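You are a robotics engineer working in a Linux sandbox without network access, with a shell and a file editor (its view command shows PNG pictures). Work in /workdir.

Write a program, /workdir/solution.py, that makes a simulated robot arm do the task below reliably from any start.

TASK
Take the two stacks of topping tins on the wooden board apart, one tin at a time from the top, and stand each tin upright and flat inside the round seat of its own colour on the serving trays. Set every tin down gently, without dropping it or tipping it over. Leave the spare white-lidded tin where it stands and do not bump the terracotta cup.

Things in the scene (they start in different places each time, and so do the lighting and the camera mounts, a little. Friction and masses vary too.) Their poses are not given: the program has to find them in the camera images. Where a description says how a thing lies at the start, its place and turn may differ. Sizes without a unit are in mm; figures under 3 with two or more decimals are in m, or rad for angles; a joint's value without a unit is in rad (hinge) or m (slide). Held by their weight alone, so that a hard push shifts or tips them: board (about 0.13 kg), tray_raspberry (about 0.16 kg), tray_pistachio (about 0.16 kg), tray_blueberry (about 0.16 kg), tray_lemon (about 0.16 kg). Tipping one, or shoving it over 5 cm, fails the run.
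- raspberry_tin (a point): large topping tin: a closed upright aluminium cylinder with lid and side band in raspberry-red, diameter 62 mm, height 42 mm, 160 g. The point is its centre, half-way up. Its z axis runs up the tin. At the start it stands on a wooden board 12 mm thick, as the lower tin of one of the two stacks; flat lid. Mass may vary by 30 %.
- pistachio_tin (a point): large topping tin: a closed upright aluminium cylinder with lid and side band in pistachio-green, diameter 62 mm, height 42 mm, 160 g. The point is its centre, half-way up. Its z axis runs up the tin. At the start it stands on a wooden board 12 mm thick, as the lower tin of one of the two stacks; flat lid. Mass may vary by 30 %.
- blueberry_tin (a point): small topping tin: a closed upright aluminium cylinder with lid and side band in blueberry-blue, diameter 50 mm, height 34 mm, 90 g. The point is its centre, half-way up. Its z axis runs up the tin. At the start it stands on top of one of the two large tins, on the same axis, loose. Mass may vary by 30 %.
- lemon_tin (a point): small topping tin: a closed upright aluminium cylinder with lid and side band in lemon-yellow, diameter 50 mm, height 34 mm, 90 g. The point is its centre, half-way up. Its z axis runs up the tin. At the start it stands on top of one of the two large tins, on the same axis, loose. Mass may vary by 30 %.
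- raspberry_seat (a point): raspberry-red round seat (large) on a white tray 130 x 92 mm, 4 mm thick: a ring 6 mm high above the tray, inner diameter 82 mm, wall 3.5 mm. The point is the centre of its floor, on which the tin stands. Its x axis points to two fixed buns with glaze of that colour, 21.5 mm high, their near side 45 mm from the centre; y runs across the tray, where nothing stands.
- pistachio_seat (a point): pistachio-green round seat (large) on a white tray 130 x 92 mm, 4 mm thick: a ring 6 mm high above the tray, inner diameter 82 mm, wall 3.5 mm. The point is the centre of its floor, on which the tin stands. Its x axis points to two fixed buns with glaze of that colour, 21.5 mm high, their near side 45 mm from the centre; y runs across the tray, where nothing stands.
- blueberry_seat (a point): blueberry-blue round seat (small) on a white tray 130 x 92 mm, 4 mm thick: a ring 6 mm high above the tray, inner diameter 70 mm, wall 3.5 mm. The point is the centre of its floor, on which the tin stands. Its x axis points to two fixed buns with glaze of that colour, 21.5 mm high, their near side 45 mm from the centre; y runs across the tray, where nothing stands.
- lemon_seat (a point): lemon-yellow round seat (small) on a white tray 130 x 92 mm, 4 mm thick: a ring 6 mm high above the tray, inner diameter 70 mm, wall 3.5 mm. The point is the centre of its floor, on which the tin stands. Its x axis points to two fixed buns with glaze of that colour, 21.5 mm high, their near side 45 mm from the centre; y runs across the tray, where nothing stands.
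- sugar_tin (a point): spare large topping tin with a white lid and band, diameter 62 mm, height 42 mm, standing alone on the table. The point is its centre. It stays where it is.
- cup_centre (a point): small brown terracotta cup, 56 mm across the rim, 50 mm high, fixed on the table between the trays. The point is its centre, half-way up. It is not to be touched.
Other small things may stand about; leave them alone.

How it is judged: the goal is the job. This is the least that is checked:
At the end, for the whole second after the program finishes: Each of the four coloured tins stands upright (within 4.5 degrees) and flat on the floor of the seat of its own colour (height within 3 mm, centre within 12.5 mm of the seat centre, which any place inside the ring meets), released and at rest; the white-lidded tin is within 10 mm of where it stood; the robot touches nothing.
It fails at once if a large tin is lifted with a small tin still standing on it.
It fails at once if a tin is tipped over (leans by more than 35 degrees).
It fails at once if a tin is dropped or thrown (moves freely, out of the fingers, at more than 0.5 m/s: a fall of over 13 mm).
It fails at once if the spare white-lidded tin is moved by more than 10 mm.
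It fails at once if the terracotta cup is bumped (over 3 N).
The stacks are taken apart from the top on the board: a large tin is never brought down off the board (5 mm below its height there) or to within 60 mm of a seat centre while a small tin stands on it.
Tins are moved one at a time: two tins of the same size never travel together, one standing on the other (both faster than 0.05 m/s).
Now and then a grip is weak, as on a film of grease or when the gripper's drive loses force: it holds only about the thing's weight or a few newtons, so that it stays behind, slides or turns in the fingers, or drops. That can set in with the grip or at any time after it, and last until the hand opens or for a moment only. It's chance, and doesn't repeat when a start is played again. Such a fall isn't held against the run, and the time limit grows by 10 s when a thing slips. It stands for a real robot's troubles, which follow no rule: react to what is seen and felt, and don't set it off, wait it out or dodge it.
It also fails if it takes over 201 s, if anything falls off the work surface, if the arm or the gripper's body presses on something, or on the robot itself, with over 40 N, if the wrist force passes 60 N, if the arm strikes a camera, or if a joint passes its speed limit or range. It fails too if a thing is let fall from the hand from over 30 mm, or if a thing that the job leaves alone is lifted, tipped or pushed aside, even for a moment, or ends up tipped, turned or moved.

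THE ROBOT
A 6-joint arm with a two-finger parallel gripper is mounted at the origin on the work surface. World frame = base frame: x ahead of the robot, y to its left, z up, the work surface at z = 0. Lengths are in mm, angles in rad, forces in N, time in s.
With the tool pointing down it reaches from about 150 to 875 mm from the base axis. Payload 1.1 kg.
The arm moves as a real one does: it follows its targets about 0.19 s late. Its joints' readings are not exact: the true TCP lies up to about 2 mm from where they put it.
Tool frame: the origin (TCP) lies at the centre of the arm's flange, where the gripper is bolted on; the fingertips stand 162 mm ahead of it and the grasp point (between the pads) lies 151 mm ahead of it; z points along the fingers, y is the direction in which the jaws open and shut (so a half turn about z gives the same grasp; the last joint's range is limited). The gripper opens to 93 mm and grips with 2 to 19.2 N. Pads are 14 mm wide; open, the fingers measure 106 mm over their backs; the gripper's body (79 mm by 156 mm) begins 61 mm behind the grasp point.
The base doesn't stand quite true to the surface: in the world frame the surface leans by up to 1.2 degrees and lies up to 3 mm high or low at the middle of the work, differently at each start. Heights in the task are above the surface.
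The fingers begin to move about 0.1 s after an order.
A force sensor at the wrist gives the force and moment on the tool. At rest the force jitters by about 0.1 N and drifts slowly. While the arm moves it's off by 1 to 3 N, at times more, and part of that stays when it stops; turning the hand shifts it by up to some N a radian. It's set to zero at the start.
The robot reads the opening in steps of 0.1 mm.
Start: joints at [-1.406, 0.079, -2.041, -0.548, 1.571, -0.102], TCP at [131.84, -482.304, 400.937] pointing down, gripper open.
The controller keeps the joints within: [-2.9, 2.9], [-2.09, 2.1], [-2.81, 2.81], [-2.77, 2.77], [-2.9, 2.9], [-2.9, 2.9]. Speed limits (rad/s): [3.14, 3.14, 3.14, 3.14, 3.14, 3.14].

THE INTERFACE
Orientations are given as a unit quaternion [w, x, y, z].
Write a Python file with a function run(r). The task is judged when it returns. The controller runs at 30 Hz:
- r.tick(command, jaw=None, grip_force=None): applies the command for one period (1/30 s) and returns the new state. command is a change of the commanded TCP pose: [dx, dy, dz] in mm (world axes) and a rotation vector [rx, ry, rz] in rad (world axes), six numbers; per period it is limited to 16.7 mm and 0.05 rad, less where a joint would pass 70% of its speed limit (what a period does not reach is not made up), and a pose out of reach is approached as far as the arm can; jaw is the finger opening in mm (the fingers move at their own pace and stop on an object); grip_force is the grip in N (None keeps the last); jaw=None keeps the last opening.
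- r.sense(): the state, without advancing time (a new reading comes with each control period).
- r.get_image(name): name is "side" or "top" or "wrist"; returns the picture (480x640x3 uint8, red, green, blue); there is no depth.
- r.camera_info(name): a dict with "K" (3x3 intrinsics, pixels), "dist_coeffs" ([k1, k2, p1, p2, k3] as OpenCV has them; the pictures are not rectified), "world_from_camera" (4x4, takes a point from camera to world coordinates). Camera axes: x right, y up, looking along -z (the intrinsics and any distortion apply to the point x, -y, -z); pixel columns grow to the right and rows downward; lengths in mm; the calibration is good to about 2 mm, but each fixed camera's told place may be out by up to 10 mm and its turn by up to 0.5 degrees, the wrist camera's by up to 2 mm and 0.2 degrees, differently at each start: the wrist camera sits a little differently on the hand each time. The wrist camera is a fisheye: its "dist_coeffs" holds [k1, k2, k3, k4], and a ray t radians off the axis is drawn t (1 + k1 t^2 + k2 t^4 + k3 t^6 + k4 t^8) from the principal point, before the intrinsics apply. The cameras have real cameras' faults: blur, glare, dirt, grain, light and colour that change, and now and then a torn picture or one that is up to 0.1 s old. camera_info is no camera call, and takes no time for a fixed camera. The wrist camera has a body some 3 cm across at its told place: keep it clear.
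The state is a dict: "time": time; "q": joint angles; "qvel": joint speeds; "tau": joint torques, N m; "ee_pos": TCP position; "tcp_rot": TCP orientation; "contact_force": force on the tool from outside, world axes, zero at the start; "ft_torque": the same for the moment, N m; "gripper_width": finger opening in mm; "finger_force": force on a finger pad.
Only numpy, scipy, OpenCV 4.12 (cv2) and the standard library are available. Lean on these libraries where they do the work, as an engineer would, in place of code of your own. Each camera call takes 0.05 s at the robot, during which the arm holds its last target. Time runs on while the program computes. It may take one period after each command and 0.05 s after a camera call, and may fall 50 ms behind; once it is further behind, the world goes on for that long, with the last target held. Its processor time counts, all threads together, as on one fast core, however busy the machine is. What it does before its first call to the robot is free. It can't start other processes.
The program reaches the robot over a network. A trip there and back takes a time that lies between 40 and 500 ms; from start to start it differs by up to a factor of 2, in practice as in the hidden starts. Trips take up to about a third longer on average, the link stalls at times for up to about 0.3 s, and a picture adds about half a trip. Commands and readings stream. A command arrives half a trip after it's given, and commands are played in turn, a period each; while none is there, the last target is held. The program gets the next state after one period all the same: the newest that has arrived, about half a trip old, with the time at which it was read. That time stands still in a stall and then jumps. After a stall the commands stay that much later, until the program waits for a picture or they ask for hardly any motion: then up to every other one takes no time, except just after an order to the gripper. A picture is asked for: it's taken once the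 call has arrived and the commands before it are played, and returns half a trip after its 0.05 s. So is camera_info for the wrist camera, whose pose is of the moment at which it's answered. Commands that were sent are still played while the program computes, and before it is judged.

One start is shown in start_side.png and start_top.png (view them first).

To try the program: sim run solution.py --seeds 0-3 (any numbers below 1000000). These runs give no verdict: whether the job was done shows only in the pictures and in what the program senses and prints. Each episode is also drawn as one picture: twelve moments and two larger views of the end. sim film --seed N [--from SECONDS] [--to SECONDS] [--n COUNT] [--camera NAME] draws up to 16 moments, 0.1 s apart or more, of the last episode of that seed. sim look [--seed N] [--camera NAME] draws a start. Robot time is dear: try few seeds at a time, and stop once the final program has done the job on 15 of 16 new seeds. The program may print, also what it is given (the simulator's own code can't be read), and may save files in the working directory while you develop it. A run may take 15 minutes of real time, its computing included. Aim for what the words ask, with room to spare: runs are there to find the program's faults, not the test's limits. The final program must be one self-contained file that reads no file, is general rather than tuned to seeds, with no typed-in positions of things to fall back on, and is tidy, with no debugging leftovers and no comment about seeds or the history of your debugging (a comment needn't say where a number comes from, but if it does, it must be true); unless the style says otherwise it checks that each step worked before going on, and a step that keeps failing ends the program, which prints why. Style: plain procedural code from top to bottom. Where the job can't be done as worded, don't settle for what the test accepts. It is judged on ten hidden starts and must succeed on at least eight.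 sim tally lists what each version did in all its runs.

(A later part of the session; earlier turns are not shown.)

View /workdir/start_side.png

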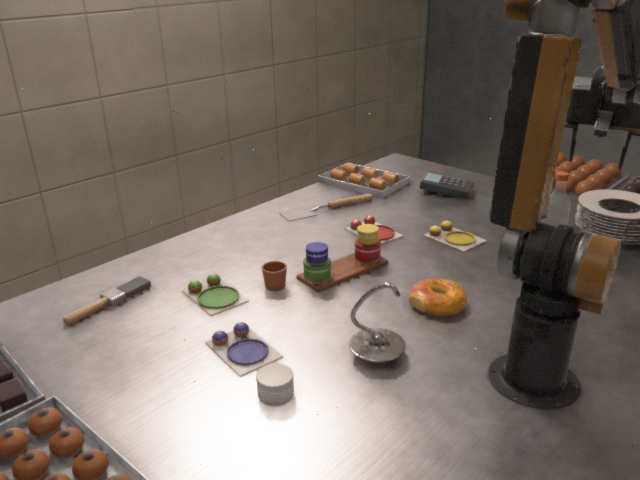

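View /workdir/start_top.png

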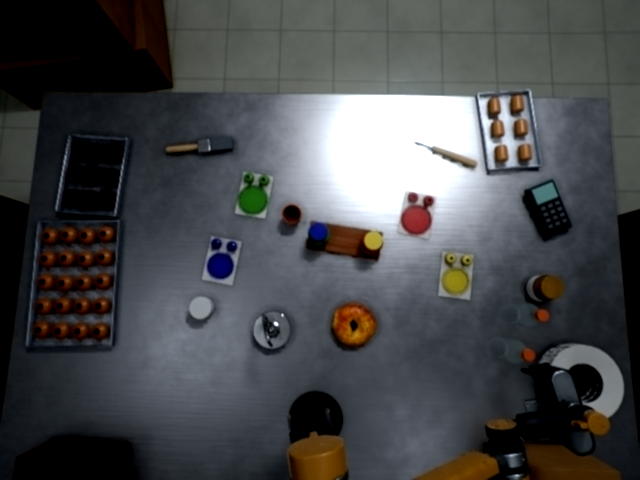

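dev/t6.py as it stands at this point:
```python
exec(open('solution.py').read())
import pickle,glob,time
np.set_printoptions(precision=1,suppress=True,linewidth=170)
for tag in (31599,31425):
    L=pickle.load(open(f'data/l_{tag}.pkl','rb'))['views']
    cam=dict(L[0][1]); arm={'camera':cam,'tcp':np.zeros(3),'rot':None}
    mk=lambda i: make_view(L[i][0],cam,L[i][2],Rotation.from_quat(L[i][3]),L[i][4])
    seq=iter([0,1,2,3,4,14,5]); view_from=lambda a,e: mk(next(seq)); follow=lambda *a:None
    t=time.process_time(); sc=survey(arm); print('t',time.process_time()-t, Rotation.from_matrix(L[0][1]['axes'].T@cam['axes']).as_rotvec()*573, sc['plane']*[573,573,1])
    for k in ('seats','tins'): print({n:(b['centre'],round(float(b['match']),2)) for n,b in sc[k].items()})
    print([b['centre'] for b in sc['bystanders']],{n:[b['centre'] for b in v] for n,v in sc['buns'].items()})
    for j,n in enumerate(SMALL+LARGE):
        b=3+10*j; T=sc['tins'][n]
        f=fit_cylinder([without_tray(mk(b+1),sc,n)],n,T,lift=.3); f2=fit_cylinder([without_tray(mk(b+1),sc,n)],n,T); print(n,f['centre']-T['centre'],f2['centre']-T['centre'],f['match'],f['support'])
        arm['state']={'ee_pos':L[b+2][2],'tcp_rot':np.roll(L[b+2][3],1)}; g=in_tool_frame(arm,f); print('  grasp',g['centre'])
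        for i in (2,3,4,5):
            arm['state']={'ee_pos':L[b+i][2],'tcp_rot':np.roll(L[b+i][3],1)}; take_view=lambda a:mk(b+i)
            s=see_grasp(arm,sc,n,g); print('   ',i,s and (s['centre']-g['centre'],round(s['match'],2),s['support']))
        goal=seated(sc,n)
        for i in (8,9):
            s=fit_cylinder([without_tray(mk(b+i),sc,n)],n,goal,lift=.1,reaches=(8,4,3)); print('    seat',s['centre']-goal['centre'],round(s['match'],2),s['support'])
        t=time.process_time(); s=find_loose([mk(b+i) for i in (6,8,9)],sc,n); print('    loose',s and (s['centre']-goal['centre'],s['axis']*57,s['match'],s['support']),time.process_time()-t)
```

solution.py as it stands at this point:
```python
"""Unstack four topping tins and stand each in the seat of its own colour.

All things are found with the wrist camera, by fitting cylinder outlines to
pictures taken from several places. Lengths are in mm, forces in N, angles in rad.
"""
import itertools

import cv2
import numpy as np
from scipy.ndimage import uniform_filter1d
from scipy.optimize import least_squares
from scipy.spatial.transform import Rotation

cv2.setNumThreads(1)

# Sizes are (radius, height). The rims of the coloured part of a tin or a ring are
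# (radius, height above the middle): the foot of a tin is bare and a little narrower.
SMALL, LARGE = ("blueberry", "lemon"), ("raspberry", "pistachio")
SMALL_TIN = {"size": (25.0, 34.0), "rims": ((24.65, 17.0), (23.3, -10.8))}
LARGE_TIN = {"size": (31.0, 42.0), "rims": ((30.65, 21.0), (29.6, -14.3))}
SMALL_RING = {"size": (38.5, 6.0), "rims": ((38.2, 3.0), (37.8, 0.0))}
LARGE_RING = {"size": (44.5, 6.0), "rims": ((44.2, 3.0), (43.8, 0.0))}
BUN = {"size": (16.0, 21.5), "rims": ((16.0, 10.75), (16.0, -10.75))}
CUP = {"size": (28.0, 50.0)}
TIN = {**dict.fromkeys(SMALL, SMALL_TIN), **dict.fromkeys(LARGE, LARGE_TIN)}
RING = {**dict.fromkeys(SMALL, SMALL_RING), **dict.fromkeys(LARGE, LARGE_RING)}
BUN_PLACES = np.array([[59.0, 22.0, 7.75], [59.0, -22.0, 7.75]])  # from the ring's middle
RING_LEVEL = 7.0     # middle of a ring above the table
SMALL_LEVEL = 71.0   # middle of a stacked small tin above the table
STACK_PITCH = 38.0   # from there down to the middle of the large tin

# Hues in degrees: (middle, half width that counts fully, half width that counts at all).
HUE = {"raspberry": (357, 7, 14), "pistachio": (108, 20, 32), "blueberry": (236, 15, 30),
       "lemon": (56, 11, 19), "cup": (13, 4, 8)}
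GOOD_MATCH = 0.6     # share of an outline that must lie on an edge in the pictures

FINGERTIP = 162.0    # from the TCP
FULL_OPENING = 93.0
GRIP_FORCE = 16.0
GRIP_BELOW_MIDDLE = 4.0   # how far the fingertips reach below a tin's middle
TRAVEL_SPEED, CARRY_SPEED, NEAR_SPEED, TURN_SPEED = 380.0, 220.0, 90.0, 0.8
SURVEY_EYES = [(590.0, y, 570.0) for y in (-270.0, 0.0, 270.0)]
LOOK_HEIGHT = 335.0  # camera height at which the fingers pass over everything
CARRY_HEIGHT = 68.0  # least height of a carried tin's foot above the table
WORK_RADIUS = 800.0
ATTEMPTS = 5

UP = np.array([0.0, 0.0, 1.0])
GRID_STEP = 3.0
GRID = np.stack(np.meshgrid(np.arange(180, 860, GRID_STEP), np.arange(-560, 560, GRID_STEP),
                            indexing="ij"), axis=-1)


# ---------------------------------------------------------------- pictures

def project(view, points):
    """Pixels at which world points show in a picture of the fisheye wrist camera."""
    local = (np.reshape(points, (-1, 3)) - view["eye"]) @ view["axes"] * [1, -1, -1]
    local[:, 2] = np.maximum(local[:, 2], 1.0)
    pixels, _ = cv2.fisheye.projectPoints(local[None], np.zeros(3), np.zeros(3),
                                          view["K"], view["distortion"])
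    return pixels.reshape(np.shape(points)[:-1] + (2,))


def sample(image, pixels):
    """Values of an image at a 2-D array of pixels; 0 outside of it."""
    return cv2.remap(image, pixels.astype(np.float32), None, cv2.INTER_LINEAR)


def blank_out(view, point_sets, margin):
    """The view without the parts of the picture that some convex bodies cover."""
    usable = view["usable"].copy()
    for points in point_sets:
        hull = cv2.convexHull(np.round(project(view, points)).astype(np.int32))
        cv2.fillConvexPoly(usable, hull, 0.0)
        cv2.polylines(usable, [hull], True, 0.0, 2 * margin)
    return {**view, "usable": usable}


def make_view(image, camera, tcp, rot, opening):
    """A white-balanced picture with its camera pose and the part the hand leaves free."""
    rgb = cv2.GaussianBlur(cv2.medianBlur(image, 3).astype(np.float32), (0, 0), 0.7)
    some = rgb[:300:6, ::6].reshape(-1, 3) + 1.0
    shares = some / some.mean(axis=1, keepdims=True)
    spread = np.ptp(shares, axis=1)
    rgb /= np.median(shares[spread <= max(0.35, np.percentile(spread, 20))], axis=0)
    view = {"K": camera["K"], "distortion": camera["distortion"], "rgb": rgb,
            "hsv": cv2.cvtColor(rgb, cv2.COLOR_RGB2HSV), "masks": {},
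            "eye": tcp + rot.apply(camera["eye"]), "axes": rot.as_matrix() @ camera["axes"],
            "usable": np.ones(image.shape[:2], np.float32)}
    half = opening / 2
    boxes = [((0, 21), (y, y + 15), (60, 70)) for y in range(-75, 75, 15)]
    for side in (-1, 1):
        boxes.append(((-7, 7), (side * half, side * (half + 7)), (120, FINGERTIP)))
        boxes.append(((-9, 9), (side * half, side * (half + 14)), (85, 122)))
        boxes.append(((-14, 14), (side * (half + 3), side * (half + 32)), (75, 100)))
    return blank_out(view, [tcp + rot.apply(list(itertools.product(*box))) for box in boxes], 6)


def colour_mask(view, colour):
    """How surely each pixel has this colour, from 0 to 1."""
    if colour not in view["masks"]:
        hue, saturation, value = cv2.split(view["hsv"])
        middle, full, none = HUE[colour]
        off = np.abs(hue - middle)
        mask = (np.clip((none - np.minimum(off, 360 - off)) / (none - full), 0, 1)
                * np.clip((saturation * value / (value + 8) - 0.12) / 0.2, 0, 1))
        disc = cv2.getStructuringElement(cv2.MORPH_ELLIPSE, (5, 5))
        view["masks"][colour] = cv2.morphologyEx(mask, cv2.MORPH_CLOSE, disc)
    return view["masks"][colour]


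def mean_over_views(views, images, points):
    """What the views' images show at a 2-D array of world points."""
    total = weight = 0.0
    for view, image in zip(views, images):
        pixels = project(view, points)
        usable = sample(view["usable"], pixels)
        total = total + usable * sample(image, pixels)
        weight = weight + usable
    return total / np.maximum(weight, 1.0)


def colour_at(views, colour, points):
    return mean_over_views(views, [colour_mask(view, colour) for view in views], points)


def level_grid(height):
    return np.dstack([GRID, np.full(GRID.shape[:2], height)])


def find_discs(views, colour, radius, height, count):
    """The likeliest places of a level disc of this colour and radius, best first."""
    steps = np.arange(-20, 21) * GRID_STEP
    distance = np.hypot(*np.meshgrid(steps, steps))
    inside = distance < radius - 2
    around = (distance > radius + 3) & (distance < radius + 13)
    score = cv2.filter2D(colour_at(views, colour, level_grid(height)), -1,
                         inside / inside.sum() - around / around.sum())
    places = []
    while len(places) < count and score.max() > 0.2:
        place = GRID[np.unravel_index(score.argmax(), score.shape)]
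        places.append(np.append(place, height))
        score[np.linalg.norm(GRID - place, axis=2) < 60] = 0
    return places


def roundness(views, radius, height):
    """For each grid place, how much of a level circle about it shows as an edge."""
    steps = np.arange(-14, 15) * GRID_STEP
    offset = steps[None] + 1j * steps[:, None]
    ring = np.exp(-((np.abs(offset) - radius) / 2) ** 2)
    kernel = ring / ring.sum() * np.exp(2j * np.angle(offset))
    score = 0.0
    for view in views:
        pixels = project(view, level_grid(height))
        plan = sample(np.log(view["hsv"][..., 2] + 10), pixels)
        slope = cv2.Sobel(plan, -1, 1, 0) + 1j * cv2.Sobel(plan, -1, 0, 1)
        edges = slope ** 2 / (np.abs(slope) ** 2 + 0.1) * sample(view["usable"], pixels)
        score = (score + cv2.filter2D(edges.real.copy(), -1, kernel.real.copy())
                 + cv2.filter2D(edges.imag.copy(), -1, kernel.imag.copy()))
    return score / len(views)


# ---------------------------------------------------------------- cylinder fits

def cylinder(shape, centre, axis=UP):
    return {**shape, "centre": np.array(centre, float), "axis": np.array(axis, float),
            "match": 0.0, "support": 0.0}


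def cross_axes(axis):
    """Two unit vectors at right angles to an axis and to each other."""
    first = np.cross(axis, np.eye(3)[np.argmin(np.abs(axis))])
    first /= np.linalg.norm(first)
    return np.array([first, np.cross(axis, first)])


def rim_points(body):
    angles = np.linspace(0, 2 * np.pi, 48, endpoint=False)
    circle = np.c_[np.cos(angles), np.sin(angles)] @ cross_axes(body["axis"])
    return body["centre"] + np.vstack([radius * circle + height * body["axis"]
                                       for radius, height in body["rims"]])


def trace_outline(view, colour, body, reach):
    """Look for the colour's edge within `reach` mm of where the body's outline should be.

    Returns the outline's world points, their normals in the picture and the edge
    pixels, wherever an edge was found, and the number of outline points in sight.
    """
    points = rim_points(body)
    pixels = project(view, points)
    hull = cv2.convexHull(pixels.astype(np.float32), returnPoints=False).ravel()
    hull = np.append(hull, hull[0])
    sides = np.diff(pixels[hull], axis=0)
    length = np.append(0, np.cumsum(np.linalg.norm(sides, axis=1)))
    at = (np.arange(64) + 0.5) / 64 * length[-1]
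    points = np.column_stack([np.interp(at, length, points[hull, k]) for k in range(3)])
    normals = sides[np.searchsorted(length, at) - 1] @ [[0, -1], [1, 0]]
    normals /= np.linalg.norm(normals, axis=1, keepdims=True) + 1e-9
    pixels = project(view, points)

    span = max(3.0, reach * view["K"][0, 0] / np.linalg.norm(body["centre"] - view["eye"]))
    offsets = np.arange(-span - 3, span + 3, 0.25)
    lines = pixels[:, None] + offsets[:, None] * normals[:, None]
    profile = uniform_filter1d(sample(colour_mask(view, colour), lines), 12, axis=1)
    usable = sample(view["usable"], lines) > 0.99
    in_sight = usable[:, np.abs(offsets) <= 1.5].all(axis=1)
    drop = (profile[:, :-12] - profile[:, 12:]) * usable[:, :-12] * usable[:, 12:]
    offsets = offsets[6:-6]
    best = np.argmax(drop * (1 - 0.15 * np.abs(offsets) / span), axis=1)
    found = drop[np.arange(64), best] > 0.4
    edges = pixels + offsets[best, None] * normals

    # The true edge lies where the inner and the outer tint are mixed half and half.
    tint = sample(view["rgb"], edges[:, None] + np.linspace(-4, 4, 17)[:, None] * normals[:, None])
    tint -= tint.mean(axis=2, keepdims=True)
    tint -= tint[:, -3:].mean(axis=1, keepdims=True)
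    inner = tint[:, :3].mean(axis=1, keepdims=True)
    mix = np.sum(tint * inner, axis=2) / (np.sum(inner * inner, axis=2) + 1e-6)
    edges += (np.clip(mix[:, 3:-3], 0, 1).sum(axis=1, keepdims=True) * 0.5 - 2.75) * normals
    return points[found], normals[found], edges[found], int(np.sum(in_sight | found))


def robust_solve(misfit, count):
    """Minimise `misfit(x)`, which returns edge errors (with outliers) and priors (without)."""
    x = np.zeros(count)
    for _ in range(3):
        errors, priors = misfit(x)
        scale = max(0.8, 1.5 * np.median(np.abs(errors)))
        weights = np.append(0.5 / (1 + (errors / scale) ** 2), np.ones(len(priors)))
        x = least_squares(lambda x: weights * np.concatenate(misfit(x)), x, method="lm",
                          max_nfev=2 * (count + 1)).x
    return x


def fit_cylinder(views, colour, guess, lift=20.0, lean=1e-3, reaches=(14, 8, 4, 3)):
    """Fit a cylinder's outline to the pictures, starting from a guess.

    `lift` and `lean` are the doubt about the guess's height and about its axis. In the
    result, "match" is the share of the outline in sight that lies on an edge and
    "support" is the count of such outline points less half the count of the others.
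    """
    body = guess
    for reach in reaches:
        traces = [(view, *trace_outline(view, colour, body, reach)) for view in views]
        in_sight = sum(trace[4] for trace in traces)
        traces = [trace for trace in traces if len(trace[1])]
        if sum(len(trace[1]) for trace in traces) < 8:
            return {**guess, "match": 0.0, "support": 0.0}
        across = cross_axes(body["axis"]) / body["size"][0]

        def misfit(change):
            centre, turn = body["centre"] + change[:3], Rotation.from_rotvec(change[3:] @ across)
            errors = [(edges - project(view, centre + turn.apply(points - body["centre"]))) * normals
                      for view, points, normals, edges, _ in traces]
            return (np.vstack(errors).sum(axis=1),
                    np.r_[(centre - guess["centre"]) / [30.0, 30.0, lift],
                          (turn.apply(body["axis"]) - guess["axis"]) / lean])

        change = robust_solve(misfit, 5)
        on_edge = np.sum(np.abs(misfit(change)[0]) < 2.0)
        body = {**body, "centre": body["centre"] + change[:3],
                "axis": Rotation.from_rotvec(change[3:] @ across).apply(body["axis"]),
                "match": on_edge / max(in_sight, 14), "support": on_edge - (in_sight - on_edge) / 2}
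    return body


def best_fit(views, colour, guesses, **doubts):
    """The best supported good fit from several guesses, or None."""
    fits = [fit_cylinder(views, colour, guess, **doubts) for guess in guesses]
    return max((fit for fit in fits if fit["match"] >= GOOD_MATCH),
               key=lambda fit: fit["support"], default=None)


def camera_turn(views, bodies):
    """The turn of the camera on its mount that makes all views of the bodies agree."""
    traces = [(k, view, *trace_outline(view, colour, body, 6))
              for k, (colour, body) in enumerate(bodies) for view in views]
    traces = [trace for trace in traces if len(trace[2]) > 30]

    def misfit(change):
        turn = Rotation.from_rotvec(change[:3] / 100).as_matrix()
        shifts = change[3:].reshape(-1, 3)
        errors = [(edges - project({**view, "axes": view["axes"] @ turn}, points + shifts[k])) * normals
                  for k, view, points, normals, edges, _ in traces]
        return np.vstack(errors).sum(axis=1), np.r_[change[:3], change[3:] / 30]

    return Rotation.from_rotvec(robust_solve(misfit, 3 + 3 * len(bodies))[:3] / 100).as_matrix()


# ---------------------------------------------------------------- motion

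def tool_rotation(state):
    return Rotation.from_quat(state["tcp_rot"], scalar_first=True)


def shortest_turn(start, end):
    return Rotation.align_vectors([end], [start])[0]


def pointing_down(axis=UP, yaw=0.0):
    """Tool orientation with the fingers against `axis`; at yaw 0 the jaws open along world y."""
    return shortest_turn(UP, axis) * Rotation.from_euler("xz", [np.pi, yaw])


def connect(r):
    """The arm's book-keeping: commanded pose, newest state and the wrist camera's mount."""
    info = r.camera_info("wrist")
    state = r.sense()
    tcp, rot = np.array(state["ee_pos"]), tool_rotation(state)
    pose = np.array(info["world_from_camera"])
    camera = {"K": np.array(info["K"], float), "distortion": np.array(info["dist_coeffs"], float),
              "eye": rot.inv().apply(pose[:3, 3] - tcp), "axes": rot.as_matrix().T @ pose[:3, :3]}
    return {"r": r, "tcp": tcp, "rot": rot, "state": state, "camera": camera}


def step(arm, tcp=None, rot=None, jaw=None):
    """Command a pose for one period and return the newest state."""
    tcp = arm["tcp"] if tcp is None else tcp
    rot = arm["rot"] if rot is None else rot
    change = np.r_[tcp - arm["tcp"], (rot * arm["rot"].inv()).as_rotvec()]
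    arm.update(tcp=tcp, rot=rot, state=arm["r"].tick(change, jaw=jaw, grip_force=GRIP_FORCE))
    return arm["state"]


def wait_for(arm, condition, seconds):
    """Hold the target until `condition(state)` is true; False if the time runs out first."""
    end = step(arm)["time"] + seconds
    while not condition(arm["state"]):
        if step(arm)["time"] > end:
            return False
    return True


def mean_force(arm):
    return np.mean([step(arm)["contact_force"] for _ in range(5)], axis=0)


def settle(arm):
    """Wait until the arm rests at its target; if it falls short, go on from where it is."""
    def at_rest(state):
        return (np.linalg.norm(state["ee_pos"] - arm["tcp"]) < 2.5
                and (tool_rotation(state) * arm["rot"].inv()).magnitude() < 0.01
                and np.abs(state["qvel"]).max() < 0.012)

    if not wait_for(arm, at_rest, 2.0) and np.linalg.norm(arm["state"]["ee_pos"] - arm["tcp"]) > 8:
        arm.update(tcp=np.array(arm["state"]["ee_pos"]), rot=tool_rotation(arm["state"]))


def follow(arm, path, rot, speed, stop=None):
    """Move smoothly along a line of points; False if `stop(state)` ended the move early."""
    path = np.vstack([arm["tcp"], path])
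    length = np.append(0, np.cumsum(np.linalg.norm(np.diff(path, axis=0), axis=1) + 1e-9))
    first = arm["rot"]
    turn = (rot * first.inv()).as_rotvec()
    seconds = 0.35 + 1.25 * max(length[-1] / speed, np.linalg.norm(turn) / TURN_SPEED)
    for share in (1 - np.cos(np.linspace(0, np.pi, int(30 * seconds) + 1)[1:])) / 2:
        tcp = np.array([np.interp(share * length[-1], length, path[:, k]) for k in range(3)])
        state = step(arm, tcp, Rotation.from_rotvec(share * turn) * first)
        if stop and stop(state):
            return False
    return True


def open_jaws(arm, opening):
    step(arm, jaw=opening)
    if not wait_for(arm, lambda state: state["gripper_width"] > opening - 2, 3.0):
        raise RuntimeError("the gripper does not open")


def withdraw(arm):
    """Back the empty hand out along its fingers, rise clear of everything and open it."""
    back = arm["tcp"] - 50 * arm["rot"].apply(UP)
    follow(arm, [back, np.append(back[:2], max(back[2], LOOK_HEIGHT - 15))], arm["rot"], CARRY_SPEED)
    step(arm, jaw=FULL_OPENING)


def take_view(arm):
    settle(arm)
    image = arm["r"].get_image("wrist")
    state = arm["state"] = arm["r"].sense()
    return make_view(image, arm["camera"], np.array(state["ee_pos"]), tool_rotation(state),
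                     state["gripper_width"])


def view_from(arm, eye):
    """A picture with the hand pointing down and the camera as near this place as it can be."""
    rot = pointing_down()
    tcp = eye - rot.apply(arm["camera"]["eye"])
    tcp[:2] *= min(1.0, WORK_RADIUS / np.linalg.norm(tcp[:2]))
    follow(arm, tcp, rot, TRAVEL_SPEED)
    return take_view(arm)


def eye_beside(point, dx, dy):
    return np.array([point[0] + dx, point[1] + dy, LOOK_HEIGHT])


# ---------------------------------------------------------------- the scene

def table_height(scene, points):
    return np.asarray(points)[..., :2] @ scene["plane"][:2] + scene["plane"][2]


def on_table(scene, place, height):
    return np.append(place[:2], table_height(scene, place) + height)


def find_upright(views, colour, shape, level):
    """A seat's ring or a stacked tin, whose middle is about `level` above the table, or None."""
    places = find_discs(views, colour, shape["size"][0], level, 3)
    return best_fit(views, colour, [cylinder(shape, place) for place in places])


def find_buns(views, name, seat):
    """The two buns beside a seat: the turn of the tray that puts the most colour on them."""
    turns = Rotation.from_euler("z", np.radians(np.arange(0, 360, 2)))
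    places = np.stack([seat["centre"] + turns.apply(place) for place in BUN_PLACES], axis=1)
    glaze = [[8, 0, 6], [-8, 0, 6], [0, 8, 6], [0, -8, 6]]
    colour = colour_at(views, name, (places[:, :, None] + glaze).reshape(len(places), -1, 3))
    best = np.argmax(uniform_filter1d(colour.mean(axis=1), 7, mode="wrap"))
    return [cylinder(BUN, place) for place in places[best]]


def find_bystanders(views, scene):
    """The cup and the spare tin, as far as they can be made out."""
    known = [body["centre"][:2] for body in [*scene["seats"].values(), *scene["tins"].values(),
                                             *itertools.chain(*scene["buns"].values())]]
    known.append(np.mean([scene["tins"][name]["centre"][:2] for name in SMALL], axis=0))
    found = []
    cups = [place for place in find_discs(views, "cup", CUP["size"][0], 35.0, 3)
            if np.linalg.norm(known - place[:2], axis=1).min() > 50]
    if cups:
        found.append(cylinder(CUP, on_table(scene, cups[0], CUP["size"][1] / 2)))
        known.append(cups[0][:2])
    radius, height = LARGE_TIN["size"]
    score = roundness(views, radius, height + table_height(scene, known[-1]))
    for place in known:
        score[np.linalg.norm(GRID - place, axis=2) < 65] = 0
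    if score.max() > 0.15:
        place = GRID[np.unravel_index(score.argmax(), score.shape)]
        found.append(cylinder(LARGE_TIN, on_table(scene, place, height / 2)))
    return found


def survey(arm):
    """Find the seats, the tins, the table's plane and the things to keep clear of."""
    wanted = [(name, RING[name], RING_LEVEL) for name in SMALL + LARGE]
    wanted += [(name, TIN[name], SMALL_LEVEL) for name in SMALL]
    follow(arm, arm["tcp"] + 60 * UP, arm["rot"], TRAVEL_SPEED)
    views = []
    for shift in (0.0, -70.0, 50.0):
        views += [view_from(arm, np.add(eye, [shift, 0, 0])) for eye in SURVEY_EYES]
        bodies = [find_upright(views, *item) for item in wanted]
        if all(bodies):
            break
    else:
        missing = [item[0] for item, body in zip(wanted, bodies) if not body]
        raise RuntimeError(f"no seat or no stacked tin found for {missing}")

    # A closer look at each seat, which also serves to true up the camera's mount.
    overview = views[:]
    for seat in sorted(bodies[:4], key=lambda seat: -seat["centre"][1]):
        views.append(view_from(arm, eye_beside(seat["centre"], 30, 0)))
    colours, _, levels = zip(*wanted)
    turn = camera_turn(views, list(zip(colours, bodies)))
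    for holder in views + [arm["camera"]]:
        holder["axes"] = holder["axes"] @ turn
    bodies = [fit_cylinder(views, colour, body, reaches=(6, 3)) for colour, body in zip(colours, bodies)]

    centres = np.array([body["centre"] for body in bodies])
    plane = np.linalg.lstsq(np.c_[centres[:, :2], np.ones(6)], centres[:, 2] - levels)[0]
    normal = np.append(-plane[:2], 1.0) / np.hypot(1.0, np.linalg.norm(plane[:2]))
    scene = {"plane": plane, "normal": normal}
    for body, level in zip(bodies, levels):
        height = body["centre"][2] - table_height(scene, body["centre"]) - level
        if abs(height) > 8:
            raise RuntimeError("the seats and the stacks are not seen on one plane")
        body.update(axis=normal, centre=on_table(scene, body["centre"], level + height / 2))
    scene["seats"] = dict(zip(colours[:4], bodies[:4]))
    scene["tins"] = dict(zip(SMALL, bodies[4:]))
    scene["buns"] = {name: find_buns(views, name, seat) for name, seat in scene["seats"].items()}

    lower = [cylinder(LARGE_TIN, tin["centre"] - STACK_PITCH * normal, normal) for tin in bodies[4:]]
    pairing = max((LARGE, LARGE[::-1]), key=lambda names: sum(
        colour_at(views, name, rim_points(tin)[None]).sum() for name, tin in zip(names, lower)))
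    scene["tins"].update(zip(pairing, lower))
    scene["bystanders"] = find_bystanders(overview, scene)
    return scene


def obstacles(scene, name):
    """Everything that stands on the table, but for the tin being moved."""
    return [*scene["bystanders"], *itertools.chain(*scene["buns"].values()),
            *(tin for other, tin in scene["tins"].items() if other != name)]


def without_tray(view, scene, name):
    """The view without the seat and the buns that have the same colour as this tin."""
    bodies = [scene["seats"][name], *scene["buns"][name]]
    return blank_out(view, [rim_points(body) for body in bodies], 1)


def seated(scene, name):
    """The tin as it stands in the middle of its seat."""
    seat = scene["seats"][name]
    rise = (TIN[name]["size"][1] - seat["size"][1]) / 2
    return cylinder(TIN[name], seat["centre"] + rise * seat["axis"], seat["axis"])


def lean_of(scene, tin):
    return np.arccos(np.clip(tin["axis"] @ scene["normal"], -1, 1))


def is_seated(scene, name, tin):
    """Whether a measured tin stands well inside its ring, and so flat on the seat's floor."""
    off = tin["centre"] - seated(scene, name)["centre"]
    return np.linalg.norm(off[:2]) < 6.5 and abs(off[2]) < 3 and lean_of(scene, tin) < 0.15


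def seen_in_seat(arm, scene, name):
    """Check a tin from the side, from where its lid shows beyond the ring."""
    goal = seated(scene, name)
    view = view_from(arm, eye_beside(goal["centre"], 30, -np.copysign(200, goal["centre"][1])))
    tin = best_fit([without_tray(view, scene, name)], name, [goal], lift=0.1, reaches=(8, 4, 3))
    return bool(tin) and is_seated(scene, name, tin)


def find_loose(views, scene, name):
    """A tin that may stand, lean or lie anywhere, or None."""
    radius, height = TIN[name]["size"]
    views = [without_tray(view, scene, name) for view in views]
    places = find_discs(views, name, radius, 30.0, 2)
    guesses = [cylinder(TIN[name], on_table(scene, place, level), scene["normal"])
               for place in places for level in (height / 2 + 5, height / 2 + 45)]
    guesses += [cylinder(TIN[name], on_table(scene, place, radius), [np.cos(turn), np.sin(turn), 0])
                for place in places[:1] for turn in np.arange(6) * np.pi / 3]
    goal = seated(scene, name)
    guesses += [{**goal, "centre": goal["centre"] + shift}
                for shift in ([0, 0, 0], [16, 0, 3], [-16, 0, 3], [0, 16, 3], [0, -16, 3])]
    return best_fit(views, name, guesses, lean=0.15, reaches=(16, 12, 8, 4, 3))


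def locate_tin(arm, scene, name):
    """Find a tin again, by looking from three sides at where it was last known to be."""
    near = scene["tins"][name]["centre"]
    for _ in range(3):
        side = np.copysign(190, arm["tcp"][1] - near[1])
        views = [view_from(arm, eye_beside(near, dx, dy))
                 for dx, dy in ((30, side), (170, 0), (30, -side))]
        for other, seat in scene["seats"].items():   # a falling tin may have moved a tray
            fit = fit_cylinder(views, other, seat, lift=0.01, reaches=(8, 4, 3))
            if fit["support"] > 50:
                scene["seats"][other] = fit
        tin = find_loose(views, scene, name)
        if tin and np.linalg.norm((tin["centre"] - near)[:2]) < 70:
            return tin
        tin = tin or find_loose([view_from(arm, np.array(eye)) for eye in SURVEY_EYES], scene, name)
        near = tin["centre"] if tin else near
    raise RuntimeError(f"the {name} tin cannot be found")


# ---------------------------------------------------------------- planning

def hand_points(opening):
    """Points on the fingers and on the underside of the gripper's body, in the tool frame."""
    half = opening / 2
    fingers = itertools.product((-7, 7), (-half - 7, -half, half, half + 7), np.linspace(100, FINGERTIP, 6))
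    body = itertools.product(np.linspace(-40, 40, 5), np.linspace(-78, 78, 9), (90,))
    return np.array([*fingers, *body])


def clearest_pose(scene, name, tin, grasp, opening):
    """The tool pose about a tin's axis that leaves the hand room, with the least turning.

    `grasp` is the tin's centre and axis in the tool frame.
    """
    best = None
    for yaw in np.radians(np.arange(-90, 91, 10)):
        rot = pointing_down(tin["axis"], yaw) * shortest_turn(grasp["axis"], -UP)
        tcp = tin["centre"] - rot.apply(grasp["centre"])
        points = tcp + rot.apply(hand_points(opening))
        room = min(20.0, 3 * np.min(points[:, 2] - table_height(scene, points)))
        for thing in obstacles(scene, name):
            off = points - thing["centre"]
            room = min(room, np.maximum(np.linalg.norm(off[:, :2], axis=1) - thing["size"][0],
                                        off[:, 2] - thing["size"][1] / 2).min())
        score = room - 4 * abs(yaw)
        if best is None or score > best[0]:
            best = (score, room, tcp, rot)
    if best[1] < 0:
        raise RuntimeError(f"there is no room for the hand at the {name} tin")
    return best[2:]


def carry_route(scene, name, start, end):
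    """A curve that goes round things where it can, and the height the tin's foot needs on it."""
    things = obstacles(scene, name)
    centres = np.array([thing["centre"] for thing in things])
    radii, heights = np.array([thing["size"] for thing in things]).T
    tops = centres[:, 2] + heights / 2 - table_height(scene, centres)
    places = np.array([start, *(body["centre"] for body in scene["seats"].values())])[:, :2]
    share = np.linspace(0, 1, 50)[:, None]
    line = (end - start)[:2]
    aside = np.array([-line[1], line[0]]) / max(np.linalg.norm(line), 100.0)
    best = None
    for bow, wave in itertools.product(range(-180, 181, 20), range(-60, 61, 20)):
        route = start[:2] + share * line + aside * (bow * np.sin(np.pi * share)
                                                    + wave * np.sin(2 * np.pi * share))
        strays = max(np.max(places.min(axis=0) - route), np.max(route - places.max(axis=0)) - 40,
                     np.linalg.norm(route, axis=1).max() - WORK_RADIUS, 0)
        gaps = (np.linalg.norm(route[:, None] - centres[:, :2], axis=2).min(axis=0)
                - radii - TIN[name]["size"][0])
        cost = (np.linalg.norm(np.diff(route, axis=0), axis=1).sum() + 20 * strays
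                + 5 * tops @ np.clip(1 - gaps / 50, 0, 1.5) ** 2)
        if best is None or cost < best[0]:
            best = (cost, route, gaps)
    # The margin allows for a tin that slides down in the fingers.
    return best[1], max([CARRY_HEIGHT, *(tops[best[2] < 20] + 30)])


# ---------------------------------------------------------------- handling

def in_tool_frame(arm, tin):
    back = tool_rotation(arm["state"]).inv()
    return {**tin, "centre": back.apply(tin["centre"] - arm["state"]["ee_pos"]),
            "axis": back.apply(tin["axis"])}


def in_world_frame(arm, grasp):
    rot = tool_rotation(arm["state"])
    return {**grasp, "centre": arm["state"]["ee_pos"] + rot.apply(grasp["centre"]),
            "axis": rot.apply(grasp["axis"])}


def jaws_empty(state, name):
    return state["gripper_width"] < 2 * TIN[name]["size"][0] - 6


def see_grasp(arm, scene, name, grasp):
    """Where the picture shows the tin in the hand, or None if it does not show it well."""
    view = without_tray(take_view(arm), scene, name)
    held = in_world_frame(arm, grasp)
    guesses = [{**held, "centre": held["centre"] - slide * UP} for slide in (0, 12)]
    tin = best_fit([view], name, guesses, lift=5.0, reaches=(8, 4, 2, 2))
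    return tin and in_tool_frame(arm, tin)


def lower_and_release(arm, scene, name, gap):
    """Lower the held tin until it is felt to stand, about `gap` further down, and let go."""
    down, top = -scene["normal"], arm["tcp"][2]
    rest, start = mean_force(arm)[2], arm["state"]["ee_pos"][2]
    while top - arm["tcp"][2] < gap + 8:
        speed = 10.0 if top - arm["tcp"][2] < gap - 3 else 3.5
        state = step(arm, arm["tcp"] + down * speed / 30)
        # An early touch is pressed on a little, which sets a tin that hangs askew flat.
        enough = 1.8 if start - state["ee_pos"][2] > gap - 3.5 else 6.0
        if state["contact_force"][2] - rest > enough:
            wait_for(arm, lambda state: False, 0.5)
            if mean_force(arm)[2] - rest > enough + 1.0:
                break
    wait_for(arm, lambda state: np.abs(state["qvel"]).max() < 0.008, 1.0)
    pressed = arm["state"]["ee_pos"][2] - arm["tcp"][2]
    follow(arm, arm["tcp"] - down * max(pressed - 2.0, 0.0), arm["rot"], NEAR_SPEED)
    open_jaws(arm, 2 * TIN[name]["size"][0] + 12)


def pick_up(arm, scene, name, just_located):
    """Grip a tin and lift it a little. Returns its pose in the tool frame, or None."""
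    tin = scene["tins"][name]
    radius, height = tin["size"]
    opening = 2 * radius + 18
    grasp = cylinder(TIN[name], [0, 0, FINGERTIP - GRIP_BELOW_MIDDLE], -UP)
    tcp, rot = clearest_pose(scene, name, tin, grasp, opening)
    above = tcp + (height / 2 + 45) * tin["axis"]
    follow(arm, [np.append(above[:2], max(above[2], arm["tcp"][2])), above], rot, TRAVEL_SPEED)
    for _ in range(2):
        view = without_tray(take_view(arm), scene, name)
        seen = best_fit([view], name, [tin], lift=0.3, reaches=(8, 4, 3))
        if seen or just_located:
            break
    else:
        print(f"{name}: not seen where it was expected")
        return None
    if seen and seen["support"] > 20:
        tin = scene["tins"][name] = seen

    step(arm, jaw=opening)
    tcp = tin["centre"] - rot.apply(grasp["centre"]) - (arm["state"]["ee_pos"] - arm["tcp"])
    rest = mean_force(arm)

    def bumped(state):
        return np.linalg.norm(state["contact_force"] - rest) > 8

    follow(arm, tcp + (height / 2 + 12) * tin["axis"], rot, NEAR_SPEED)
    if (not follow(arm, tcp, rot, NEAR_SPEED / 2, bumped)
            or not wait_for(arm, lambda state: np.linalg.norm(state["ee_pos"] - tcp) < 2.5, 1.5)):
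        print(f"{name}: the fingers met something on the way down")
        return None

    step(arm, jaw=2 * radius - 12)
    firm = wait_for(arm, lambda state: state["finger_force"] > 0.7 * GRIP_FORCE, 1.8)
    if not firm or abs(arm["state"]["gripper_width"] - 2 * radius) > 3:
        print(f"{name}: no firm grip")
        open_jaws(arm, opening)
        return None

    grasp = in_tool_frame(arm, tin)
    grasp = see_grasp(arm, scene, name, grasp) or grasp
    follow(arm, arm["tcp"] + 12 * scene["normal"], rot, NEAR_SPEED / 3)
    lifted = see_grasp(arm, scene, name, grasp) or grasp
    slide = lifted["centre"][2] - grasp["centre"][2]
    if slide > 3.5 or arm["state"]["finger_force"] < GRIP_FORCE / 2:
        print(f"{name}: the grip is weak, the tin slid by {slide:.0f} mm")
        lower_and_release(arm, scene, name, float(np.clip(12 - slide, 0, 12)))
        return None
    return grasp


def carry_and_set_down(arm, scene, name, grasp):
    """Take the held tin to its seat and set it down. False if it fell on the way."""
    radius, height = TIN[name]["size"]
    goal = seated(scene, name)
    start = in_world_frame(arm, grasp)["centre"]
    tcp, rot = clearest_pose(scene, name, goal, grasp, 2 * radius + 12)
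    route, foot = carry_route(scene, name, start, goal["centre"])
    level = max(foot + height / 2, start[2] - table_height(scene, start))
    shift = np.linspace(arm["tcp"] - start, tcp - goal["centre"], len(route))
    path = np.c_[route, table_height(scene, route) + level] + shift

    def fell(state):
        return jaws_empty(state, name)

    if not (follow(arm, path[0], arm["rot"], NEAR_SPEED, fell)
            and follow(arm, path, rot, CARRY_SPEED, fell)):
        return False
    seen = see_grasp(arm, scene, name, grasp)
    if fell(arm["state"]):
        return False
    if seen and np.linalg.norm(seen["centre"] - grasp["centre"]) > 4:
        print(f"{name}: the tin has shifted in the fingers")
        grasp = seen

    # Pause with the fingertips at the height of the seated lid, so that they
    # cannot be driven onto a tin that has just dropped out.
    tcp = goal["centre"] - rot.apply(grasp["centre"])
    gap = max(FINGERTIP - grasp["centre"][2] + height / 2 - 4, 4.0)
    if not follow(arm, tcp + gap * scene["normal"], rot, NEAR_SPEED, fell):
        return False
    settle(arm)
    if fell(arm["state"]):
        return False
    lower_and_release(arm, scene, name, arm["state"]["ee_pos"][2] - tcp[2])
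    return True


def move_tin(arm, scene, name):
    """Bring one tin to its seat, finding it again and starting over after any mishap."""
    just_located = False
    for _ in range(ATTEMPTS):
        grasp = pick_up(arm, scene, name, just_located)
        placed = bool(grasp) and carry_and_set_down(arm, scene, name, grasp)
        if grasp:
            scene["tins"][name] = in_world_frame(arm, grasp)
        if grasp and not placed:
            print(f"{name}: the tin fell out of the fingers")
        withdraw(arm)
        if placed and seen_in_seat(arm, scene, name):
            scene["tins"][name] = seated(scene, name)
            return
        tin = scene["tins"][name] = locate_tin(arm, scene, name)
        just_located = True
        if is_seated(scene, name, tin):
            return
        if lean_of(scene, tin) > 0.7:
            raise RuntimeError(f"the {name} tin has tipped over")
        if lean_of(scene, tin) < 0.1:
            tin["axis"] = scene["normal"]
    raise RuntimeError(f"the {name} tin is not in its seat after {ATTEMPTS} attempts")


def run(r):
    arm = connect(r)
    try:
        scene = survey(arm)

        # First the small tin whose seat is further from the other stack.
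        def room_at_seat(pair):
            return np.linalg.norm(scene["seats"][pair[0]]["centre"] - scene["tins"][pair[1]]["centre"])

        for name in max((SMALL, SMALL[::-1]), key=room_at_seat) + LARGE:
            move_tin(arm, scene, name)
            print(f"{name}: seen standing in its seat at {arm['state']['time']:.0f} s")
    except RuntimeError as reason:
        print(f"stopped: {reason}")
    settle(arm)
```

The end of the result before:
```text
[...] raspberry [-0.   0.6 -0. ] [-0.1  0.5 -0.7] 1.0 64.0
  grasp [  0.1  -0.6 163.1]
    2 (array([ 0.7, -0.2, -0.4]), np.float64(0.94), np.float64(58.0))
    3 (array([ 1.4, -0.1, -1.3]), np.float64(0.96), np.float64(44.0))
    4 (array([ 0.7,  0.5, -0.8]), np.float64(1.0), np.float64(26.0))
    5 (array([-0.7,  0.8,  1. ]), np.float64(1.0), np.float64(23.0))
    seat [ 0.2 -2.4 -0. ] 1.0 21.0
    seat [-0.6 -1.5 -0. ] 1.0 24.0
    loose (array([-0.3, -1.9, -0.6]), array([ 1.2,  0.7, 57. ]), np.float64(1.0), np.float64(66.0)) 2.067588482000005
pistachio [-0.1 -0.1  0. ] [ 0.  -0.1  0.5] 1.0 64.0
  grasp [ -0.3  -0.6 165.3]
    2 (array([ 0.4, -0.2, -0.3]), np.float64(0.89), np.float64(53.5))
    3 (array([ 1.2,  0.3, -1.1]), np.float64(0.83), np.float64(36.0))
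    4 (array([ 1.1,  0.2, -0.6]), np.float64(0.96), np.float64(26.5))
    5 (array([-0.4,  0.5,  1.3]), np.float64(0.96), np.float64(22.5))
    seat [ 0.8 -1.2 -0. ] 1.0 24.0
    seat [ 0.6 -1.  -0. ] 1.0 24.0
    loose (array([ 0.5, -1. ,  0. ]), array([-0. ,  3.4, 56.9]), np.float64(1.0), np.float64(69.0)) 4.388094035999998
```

```bash
cd /workdir; python3 - <<'E'
s=open('solution.py').read()
def rep(a,b):
    global s
    assert s.count(a)==1,a
    s=s.replace(a,b)
a=s.index("def see_grasp"); b=s.index("def lower_and_release")
s=s[:a]+'''def lid_depth(arm, name, grasp):
    """How much further out along the fingers the held tin's lid shows than `grasp` has it.

    Goes by the lid's edge furthest from the camera; NaN if that edge is not seen.
    """
    view = take_view(arm)
    radius, height = grasp["rims"][0]
    angles = np.linspace(-1.0, 1.0, 25)
    spokes = np.c_[-np.cos(angles), np.sin(angles), np.zeros(len(angles))]
    depths = np.arange(-8, 28, 0.5)
    lids = grasp["centre"] + (depths[:, None, None] - height) * UP
    turn = tool_rotation(arm["state"]).as_matrix()
    inside, outside = (colour_at([view], name, arm["state"]["ee_pos"] + (lids + reach * spokes) @ turn.T)
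                       for reach in (radius - 1.5, radius + 1.5))
    score = (inside - outside).mean(axis=1)
    return depths[score > 0.85 * score.max()].mean() if score.max() > 0.3 else np.nan


'''+s[b:]
rep('''    grasp = see_grasp(arm, scene, name, grasp) or grasp
''','''    grasp["lid_depth"] = lid_depth(arm, name, grasp)
''')
rep('''    lifted = see_grasp(arm, scene, name, grasp) or grasp
    slide = lifted["centre"][2] - grasp["centre"][2]
    if slide > 3.5''','''    slide = np.nan_to_num(lid_depth(arm, name, grasp) - grasp["lid_depth"])
    if slide > 2.5''')
rep('''    seen = see_grasp(arm, scene, name, grasp)
    if fell(arm["state"]):
        return False
    if seen and np.linalg.norm(seen["centre"] - grasp["centre"]) > 4:
        print(f"{name}: the tin has shifted in the fingers")
        grasp = seen
''','''    slide = lid_depth(arm, name, grasp) - grasp["lid_depth"]
    if fell(arm["state"]):
        return False
    if slide > 2.0:
        print(f"{name}: the tin has slid by {slide:.0f} mm in the fingers")
        grasp["centre"] = grasp["centre"] + slide * UP
''')
rep('''    gap = max(FINGERTIP - grasp["centre"][2] + height / 2 - 4, 4.0)
''','''    gap = max(FINGERTIP - grasp["centre"][2] + height / 2 - 4, 5.0)
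''')
rep('''on_edge - (in_sight - on_edge) / 2}''','''2 * on_edge - in_sight}''')
rep("less half the count","less the count")
rep('''def best_fit(views, colour, guesses, **doubts):
    """The best supported good fit from several guesses, or None."""
    fits = [fit_cylinder(views, colour, guess, **doubts) for guess in guesses]
    return max((fit for fit in fits if fit["match"] >= GOOD_MATCH),
''','''def best_fit(views, colour, guesses, possible=bool, **doubts):
    """The best supported of the good and possible fits from several guesses, or None."""
    fits = [fit_cylinder(views, colour, guess, **doubts) for guess in guesses]
    return max((fit for fit in fits if fit["match"] >= GOOD_MATCH and possible(fit)),
''')
rep('''    return best_fit(views, name, guesses, lean=0.15,''','''
    def above_table(tin):
        lean = lean_of(scene, tin)
        foot = tin["centre"][2] - height / 2 * abs(np.cos(lean)) - radius * np.sin(lean)
        return foot > table_height(scene, tin["centre"]) - 5

    return best_fit(views, name, guesses, above_table, lean=0.15,''')
open('solution.py','w').write(s)
s=open('dev/t6.py').read()
s=s.replace("""s=see_grasp(arm,sc,n,g); print('   ',i,s and (s['centre']-g['centre'],round(s['match'],2),s['support']))""","print('  ',lid_depth(arm,n,g),end='')")
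open('dev/t6.py','w').write(s)
E
OMP_NUM_THREADS=1 python3 dev/t6.py | grep -v "^[{\[]"
```

```text
t 4.85639195 [ 2.3  3.5 -2.9] [ 3.8 -5.1 -8.9]
blueberry [ 0.4  0.1 -0. ] [ 0.3  0.1 -0.5] 1.0 64
  grasp [ -0.5  -1.  163.2]
   0.75   0.75   1.0   1.0    seat [ 0.4 -3.7 -0. ] 0.79 11
    seat [-0.2 -2.2 -0. ] 1.0 20
    loose (array([-0.1, -3. , -1. ]), array([-0.6,  1.7, 57. ]), np.float64(1.0), np.int64(31)) 1.6297130739999997
lemon [ 0.2  0.1 -0. ] [ 0.1  0.  -0.9] 1.0 64
  grasp [ -0.7  -0.9 165.4]
   2.5   1.75   0.0   1.75    seat [ 1.  -2.2  0. ] 0.94 16
    seat [ 1. -2. -0.] 1.0 21
    loose (array([ 1. , -2.1, -0.1]), array([ 0.2,  1.5, 57. ]), np.float64(0.95), np.int64(36)) 2.04731473
raspberry [ 0.2 -0.  -0.1] [ 0.1 -0.  -1.5] 1.0 64
  grasp [ -0.4  -1.  165.4]
   2.25   2.0   1.0   1.0    seat [ 1.2 -1.7 -0. ] 1.0 23
    seat [ 1.3 -1.7 -0. ] 1.0 25
    loose (array([ 1.3, -1.6,  0. ]), array([-0.4,  2.9, 56.9]), np.float64(1.0), np.int64(67)) 4.320745936
pistachio [ 0.1 -0.  -0. ] [ 0.1 -0.  -0.2] 1.0 64
  grasp [ -0.1  -1.1 163.1]
   2.0   1.5   1.75   2.0    seat [-0.3 -3.  -0. ] 1.0 22
    seat [-0.2 -2.8 -0. ] 1.0 26
    loose (array([-0.1, -2.8, -0. ]), array([-0.4,  3.4, 56.9]), np.float64(1.0), np.int64(68)) 5.059132989
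t 6.150398967000001 [ 3.   2.5 -2.7] [ 3.5 -6.7 -1.1]
blueberry [-0.  -0.1 -0. ] [-0.1 -0.1 -0.3] 1.0 64
  grasp [ -0.5  -0.5 165.4]
   0.0   0.5   0.5   0.5    seat [ 0.4 -1.9 -0. ] 1.0 17
    seat [ 0.6 -0.4 -0. ] 1.0 16
    loose (array([ 0.4, -1.2, -1. ]), array([-0.3,  1.1, 57. ]), np.float64(1.0), np.int64(32)) 1.654989265000001
lemon [0.  0.4 0. ] [0.4 0.5 1.7] 1.0 64
  grasp [ -0.2  -0.5 163. ]
   -0.5   -0.5   -0.5   -0.25    seat [ 0.9 -2.   0. ] 1.0 17
    seat [-0.  -1.7 -0. ] 1.0 20
    loose (array([ 0.3, -1.8, -0.1]), array([-1.4,  2.2, 56.9]), np.float64(1.0), np.int64(36)) 1.9186405250000007
raspberry [-0.   0.6 -0. ] [-0.1  0.5 -0.7] 1.0 64
  grasp [  0.1  -0.6 163.1]
   0.0   -0.25   -0.5   -0.5    seat [ 0.2 -2.4 -0. ] 1.0 21
    seat [-0.6 -1.5 -0. ] 1.0 24
    loose (array([-0.3, -1.9, -0.6]), array([ 1.2,  0.7, 57. ]), np.float64(1.0), np.int64(66)) 2.0963693690000014
pistachio [-0.1 -0.1  0. ] [ 0.  -0.1  0.5] 1.0 64
  grasp [ -0.3  -0.6 165.3]
   -0.25   0.25   0.75   0.75    seat [ 0.8 -1.2 -0. ] 1.0 24
    seat [ 0.6 -1.  -0. ] 1.0 24
    loose (array([ 0.5, -1. ,  0. ]), array([-0. ,  3.4, 56.9]), np.float64(1.0), np.int64(69)) 5.102312765000001
```

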